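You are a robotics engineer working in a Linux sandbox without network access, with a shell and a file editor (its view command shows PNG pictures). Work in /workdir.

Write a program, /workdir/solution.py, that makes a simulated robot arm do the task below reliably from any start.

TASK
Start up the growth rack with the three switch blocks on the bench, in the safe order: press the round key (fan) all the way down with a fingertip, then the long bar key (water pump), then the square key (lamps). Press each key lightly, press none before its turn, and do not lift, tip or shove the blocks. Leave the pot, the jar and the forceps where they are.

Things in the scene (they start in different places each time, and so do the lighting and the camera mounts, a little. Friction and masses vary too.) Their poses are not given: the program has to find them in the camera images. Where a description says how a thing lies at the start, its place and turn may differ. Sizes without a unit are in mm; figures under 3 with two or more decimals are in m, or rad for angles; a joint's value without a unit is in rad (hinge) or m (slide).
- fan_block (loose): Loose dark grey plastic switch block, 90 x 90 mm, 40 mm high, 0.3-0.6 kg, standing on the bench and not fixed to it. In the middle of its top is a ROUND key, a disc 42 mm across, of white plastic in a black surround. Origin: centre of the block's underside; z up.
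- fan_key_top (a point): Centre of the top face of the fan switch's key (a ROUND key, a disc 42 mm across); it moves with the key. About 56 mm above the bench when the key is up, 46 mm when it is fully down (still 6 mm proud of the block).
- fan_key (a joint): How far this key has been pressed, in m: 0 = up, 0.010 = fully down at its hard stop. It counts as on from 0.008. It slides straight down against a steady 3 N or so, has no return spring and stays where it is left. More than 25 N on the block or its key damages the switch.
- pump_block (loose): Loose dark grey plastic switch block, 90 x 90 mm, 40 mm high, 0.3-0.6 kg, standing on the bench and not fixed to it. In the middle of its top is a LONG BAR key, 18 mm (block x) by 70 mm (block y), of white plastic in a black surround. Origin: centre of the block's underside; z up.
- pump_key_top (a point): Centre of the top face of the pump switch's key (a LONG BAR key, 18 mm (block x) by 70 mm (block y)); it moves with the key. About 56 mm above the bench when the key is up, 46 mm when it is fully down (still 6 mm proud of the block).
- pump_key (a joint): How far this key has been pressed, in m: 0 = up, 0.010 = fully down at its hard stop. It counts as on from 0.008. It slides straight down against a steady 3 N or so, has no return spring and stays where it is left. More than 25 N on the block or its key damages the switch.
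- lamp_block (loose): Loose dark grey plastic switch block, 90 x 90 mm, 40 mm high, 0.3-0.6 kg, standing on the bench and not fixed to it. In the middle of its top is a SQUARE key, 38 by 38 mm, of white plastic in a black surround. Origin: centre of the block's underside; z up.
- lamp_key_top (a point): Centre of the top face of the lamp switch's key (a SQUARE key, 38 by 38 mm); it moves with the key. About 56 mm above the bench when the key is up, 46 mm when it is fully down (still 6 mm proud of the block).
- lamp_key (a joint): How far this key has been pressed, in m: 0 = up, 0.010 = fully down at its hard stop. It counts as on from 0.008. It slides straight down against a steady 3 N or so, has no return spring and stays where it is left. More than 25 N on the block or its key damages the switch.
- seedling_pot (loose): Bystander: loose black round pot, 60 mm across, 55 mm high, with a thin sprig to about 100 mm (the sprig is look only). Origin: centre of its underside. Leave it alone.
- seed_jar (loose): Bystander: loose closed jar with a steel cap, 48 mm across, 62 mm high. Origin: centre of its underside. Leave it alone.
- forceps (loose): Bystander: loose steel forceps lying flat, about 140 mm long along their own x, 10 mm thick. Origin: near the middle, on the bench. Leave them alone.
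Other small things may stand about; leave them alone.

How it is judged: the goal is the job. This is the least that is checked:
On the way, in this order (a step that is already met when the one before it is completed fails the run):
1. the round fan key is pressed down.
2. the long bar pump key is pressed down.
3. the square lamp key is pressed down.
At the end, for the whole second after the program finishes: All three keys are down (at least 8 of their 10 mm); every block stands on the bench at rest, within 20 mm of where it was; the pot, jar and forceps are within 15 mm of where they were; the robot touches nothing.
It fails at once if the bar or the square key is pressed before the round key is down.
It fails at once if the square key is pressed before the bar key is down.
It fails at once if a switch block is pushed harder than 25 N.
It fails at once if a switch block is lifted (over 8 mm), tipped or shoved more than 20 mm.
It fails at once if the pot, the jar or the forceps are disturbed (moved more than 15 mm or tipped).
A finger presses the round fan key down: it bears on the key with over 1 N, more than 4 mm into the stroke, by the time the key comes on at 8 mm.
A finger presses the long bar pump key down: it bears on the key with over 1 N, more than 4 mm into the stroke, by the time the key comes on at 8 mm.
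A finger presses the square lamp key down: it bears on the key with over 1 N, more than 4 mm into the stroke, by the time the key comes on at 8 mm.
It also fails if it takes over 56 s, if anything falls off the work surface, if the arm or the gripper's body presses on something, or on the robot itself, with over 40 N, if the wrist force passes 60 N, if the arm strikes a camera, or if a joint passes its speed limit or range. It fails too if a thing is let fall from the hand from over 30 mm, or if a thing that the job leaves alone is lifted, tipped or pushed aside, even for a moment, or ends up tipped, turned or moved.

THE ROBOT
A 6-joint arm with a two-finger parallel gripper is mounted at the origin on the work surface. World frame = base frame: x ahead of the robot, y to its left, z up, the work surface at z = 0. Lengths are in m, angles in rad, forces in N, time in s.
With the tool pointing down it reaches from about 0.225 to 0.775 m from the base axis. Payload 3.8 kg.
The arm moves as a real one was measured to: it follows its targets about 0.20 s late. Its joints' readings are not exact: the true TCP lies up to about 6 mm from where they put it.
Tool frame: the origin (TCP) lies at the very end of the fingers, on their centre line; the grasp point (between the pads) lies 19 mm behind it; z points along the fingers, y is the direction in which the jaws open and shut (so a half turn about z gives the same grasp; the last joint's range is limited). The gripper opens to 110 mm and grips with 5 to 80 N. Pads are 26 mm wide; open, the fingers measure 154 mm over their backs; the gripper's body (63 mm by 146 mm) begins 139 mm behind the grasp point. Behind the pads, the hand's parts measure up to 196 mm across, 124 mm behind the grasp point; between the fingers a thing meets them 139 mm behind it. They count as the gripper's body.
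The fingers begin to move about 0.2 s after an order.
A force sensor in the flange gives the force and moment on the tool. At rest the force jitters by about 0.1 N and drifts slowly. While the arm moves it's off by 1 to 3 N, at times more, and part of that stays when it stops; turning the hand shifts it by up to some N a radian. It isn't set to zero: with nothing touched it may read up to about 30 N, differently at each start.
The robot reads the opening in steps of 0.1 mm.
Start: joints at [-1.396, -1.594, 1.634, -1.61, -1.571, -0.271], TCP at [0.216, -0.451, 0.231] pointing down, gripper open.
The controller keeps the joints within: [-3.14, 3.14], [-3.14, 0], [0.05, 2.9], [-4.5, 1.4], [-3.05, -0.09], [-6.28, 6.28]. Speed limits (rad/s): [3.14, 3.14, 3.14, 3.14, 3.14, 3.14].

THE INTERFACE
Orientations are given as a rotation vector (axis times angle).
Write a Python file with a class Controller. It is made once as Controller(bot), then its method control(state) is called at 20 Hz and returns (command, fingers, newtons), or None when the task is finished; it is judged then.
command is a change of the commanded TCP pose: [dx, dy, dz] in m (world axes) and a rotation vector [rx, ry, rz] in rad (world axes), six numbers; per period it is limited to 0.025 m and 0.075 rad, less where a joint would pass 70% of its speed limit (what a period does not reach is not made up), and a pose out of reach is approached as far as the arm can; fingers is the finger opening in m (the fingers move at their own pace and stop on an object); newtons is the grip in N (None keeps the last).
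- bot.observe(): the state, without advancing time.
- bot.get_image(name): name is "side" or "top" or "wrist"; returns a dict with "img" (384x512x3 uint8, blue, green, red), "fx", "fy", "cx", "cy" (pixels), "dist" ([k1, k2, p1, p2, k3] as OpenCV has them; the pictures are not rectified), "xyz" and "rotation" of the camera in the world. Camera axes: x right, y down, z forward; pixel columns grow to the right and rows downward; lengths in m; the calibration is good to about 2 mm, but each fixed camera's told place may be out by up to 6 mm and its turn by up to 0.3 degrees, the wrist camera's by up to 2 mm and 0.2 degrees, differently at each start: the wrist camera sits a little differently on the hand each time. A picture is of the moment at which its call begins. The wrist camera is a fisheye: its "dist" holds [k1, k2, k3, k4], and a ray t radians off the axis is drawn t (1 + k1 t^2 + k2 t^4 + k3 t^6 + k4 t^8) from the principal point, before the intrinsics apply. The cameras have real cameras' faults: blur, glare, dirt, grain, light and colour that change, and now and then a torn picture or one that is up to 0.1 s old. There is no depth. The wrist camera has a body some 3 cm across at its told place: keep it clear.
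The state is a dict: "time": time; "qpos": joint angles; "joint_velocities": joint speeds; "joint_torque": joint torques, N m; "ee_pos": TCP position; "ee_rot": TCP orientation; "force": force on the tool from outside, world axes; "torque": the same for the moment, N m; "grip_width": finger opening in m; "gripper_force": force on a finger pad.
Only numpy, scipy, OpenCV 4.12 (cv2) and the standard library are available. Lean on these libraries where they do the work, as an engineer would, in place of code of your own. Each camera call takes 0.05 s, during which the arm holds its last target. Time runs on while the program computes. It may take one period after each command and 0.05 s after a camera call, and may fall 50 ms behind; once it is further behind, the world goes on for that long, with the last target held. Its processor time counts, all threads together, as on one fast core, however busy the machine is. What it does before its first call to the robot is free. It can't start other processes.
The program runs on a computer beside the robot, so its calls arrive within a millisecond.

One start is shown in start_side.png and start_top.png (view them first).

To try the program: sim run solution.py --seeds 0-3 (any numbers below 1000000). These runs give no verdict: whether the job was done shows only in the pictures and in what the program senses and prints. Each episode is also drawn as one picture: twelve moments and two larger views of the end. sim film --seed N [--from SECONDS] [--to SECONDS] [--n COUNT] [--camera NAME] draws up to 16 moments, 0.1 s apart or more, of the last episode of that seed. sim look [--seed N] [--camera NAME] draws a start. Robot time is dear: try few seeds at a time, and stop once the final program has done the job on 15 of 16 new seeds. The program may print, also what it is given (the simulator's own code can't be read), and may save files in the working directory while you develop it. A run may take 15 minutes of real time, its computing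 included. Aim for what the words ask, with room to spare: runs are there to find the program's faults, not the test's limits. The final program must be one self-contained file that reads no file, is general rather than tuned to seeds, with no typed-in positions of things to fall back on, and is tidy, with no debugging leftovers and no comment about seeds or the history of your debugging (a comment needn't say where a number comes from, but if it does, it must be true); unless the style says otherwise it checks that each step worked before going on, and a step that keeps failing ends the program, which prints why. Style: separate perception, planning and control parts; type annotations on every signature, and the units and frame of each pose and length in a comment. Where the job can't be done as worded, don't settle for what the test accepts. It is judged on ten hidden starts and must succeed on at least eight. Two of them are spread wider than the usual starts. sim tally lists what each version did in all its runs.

View /workdir/start_side.png

View /workdir/start_top.png

```bash
cd /workdir; ls -la; sim --help; nproc; python3 --version
```

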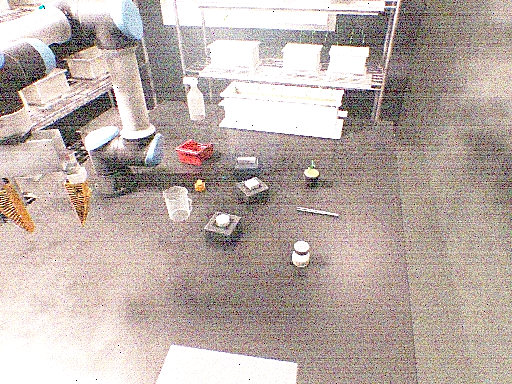

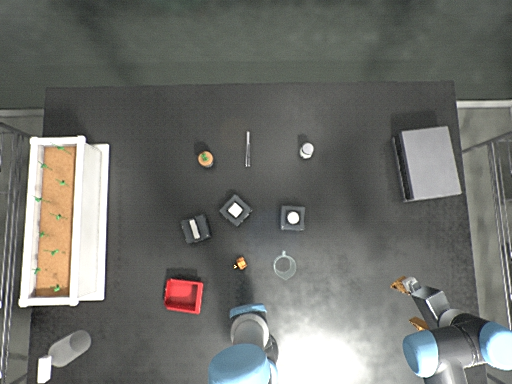

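```text
total 792
drwxr-xr-x  3 agent agent   4096 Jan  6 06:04 .
drwxr-xr-x 23 root  root    4096 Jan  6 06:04 ..
drwxr-xr-x  2 agent agent   4096 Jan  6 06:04 pics
-rw-r--r--  1 agent agent 493027 Jan  1  1970 start_side.png
-rw-r--r--  1 agent agent 302109 Jan  1  1970 start_top.png
usage: sim [-h] {run,look,film,tally} ...

positional arguments:
  {run,look,film,tally}

options:
  -h, --help            show this help message and exit
4
Python 3.13.15
```

```bash
cd /workdir; sim run --help; sim look --help; sim film --help; ls pics; for s in 1 2 3 4 5 6; do sim look --seed $s --camera top; done; sim look --seed 1 --camera wrist
```

```text
usage: sim run [-h] [--seeds SEEDS] [--film] program

positional arguments:
  program

options:
  -h, --help     show this help message and exit
  --seeds SEEDS
  --film
usage: sim look [-h] [--seed SEED] [--camera CAMERA]

options:
  -h, --help       show this help message and exit
  --seed SEED
  --camera CAMERA
usage: sim film [-h] [--seed SEED] [--from START] [--to STOP] [--n N]
                [--camera CAMERA]

options:
  -h, --help       show this help message and exit
  --seed SEED
  --from START
  --to STOP
  --n N
  --camera CAMERA
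picture: /workdir/pics/look_1.png
picture: /workdir/pics/look_2.png
picture: /workdir/pics/look_3.png
picture: /workdir/pics/look_4.png
picture: /workdir/pics/look_5.png
picture: /workdir/pics/look_6.png
picture: /workdir/pics/look_7.png
```

```bash
cd /workdir; python3 -c "
import cv2,numpy as np
ims=[cv2.imread(f'pics/look_{i}.png') for i in range(1,8)]
print([i.shape for i in ims])
cv2.imwrite('m.png',np.vstack([np.hstack(ims[:3]),np.hstack(ims[3:6])]))"
```

View /workdir/m.png

View /workdir/pics/look_7.png

```text
[(384, 512, 3), (384, 512, 3), (384, 512, 3), (384, 512, 3), (384, 512, 3), (384, 512, 3), (384, 512, 3)]
```

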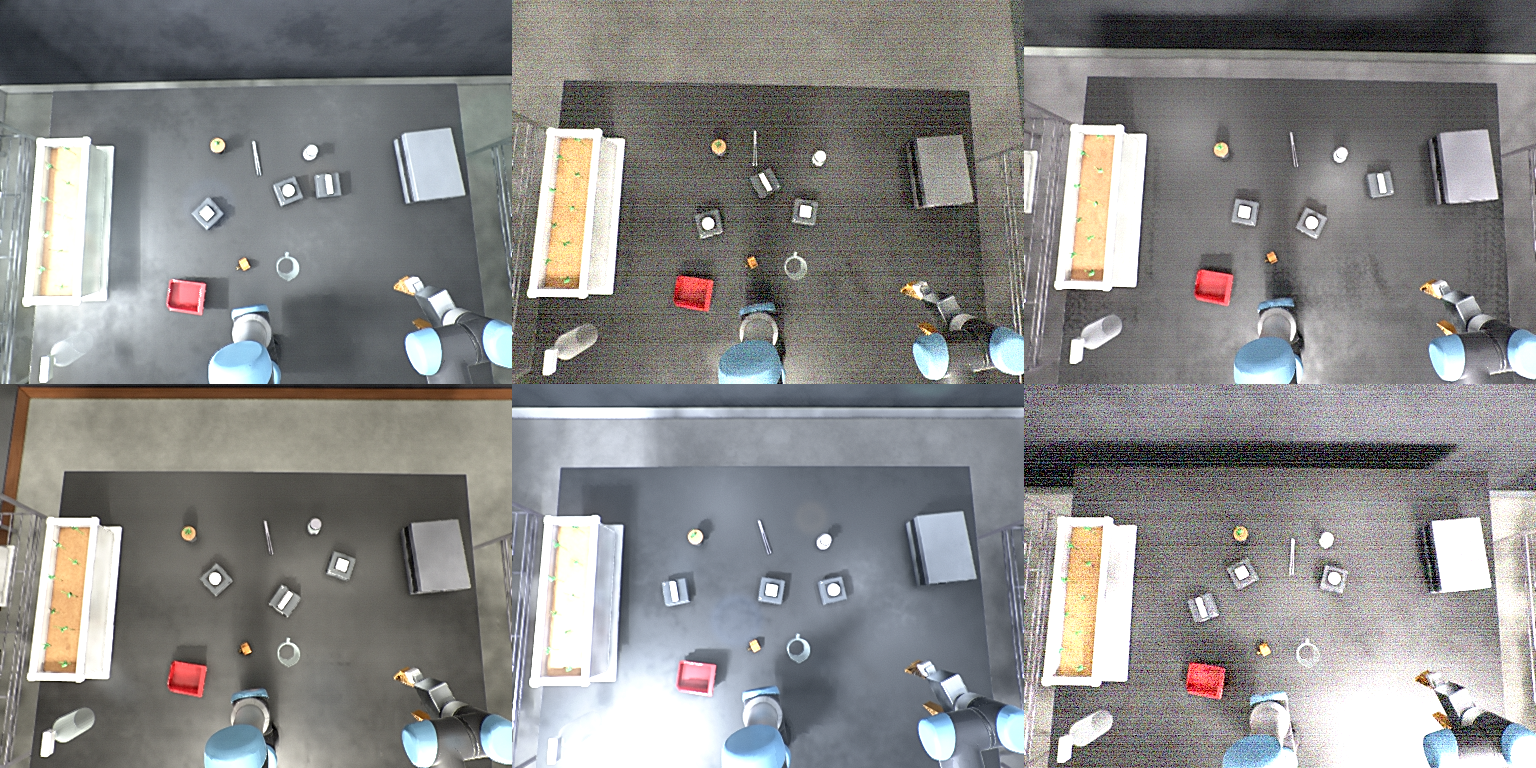

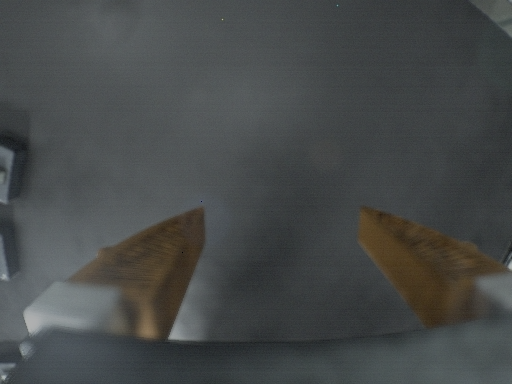

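```bash
cd /workdir; mkdir -p data; cat > probe.py <<'E'
import numpy as np, pickle, time, os
from scipy.spatial.transform import Rotation as R
np.set_printoptions(precision=4,suppress=True)
class Controller:
    def __init__(s,bot):
        s.bot=bot; s.g=s.run(); s.log=[]
    def snap(s,n,k,tag):
        for i in range(k):
            im=s.bot.get_image(n); s.log.append((tag,n,im,s.bot.observe()))
        st=s.bot.observe(); r=R.from_rotvec(st['ee_rot'])
        print(tag,n,{k:v for k,v in im.items() if k!='img'})
        if n=='wrist': print(' in tool',r.inv().apply(np.array(im['xyz'])-st['ee_pos']),(r.inv()*R.from_rotvec(im['rotation'])).as_rotvec(), st['ee_pos'],st['qpos'],st['force'],st['grip_width'])
    def go(s,p,r):
        while True:
            d=p-s.p; w=(r*s.r.inv()).as_rotvec()
            k=max(np.linalg.norm(d)/.012,np.linalg.norm(w)/.04,1)
            d/=k;w/=k; s.p=s.p+d; s.r=R.from_rotvec(w)*s.r
            yield np.r_[d,w]
            if k==1:break
        for i in range(12): yield np.zeros(6)
    def run(s):
        st=s.bot.observe(); print(st)
        s.p=np.array(st['ee_pos']); s.r=R.from_rotvec(st['ee_rot']); r0=s.r
        print(r0.as_matrix())
        s.snap('top',10,0); s.snap('side',4,0); s.snap('wrist',1,0)
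        r=R.from_euler('z',1.0)*r0
        for i,p in enumerate([(0.42,-.2,.2),(.42,0,.2),(.42,.2,.2),(.45,.15,.13),(.45,0,.13),(.45,-.15,.13)]):
            yield from s.go(np.array(p),r)
            s.snap('wrist',3,i+1)
        s.snap('side',3,9)
        pickle.dump(s.log,open(f'data/probe{len(os.listdir("data"))}.pkl','wb'))
    def control(s,st):
        c=next(s.g,None)
        return None if c is None else (c,0.0,20)
E
sim run probe.py --seeds 6; ls data
```

```text
seed 6: ran (11.5 s)
  peaks (forces smoothed over 0.04 s; joint_speed as a share of its limit): {'wrist_N': 1.65, 'joint_speed': 0.18}
  printed:
    {'time': 0.0, 'qpos': array([-1.3963, -1.5943,  1.6338, -1.6103, -1.5708, -0.2713]), 'joint_velocities': array([-0.0004,  0.0008,  0.0005, -0.0004,  0.0001,  0.0002]), 'joint_torque': array([  0.0197, -23.4276, -24.5452,  -2.7852,   0.0446,   0.0264]), 'ee_pos': array([ 0.2156, -0.4511,  0.2311]), 'ee_rot': array([-1.6755, -2.6575,  0.    ]), 'force': array([-7.4594, 19.329 ,  2.1328]), 'torque': array([0.558 , 0.14  , 0.6209]), 'gripper_force': 0.0, 'grip_width': 0.110432}
    [[-0.4312  0.9023 -0.    ]
     [ 0.9023  0.4312 -0.    ]
     [-0.     -0.     -1.    ]]
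    0 top {'fx': 313.168, 'fy': 312.81600000000003, 'cx': 257.476, 'cy': 193.404, 'dist': array([-0.0517,  0.0628,  0.0005,  0.001 , -0.0213]), 'xyz': array([ 0.4502, -0.0084,  1.2093]), 'rotation': array([-2.1753,  2.1475, -0.1306])}
    0 side {'fx': 345.12, 'fy': 344.74666666666667, 'cx': 263.21733333333333, 'cy': 191.98, 'dist': array([-0.0546,  0.0641,  0.0003, -0.    , -0.0207]), 'xyz': array([ 0.8423, -0.8909,  0.7418]), 'rotation': array([-2.1631, -0.3617,  0.1511])}
    0 wrist {'fx': 335.44000000000005, 'fy': 335.20000000000005, 'cx': 255.5, 'cy': 191.5, 'dist': array([-0.012,  0.   ,  0.   ,  0.   ]), 'xyz': array([ 0.2642, -0.5059,  0.4511]), 'rotation': array([ 0.6781, -2.9999, -0.3251])}
     in tool [-0.0704  0.0202 -0.22  ] [-0.1688  0.1706 -1.5629] [ 0.2156 -0.4511  0.2311] [-1.3963 -1.5943  1.6338 -1.6103 -1.5708 -0.2713] [-7.6768 19.3111  2.2257] 0.110432
    1 wrist {'fx': 335.44000000000005, 'fy': 335.20000000000005, 'cx': 255.5, 'cy': 191.5, 'dist': array([-0.012,  0.   ,  0.   ,  0.   ]), 'xyz': array([ 0.4923, -0.1888,  0.42  ]), 'rotation': array([ 1.9752, -2.2421, -0.242 ])}
     in tool [-0.0704  0.0202 -0.22  ] [-0.1688  0.1706 -1.5628] [ 0.42 -0.2   0.2 ] [-0.7367 -1.6745  1.7881 -1.6844 -1.5708 -0.6116] [-10.3866  18.9107   2.3666] 0.000408
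    2 wrist {'fx': 335.44000000000005, 'fy': 335.20000000000005, 'cx': 255.5, 'cy': 191.5, 'dist': array([-0.012,  0.   ,  0.   ,  0.   ]), 'xyz': array([0.4924, 0.0112, 0.42  ]), 'rotation': array([ 1.9755, -2.2419, -0.242 ])}
     in tool [-0.0704  0.0202 -0.22  ] [-0.1688  0.1706 -1.5629] [ 0.42 -0.    0.2 ] [-0.3248 -1.7895  1.883  -1.6643 -1.5708 -0.1998] [-10.2384  18.5864   2.0271] 0.000408
    3 wrist {'fx': 335.44000000000005, 'fy': 335.20000000000005, 'cx': 255.5, 'cy': 191.5, 'dist': array([-0.012,  0.   ,  0.   ,  0.   ]), 'xyz': array([0.4924, 0.2112, 0.42  ]), 'rotation': array([ 1.9755, -2.2419, -0.242 ])}
     in tool [-0.0704  0.0202 -0.22  ] [-0.1688  0.1706 -1.5629] [0.42 0.2  0.2 ] [ 0.1521 -1.6745  1.7881 -1.6843 -1.5708  0.2771] [-10.4449  19.1858   2.0059] 0.000408
    4 wrist {'fx': 335.44000000000005, 'fy': 335.20000000000005, 'cx': 255.5, 'cy': 191.5, 'dist': array([-0.012,  0.   ,  0.   ,  0.   ]), 'xyz': array([0.5223, 0.1613, 0.3501]), 'rotation': array([ 1.9754, -2.2419, -0.242 ])}
     in tool [-0.0704  0.0202 -0.22  ] [-0.1688  0.1706 -1.5629] [0.45 0.15 0.13] [ 0.0354 -1.6164  1.9174 -1.8718 -1.5708  0.1604] [-10.7951  19.2294   2.5091] 0.000408
    5 wrist {'fx': 335.44000000000005, 'fy': 335.20000000000005, 'cx': 255.5, 'cy': 191.5, 'dist': array([-0.012,  0.   ,  0.   ,  0.   ]), 'xyz': array([0.5224, 0.0114, 0.35  ]), 'rotation': array([ 1.9754, -2.242 , -0.242 ])}
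     in tool [-0.0704  0.0203 -0.22  ] [-0.1688  0.1706 -1.5629] [0.45   0.0001 0.13  ] [-0.3022 -1.6778  1.9736 -1.8666 -1.5708 -0.1772] [-10.4717  19.851    2.3967] 0.000408
    6 wrist {'fx': 335.44000000000005, 'fy': 335.20000000000005, 'cx': 255.5, 'cy': 191.5, 'dist': array([-0.012,  0.   ,  0.   ,  0.   ]), 'xyz': array([ 0.5224, -0.1386,  0.35  ]), 'rotation': array([ 1.9754, -2.2419, -0.242 ])}
     in tool [-0.0704  0.0202 -0.22  ] [-0.1688  0.1706 -1.5629] [ 0.45   -0.1499  0.13  ] [-0.608  -1.6163  1.9175 -1.8719 -1.5708 -0.483 ] [-10.4088  19.6009   2.1456] 0.000408
    9 side {'fx': 345.12, 'fy': 344.74666666666667, 'cx': 263.21733333333333, 'cy': 191.98, 'dist': array([-0.0546,  0.0641,  0.0003, -0.    , -0.0207]), 'xyz': array([ 0.8423, -0.8909,  0.7418]), 'rotation': array([-2.1631, -0.3617,  0.1511])}
seed 6 drawn, picture: /workdir/pics/film_1_6.png
1 run
probe0.pkl
```

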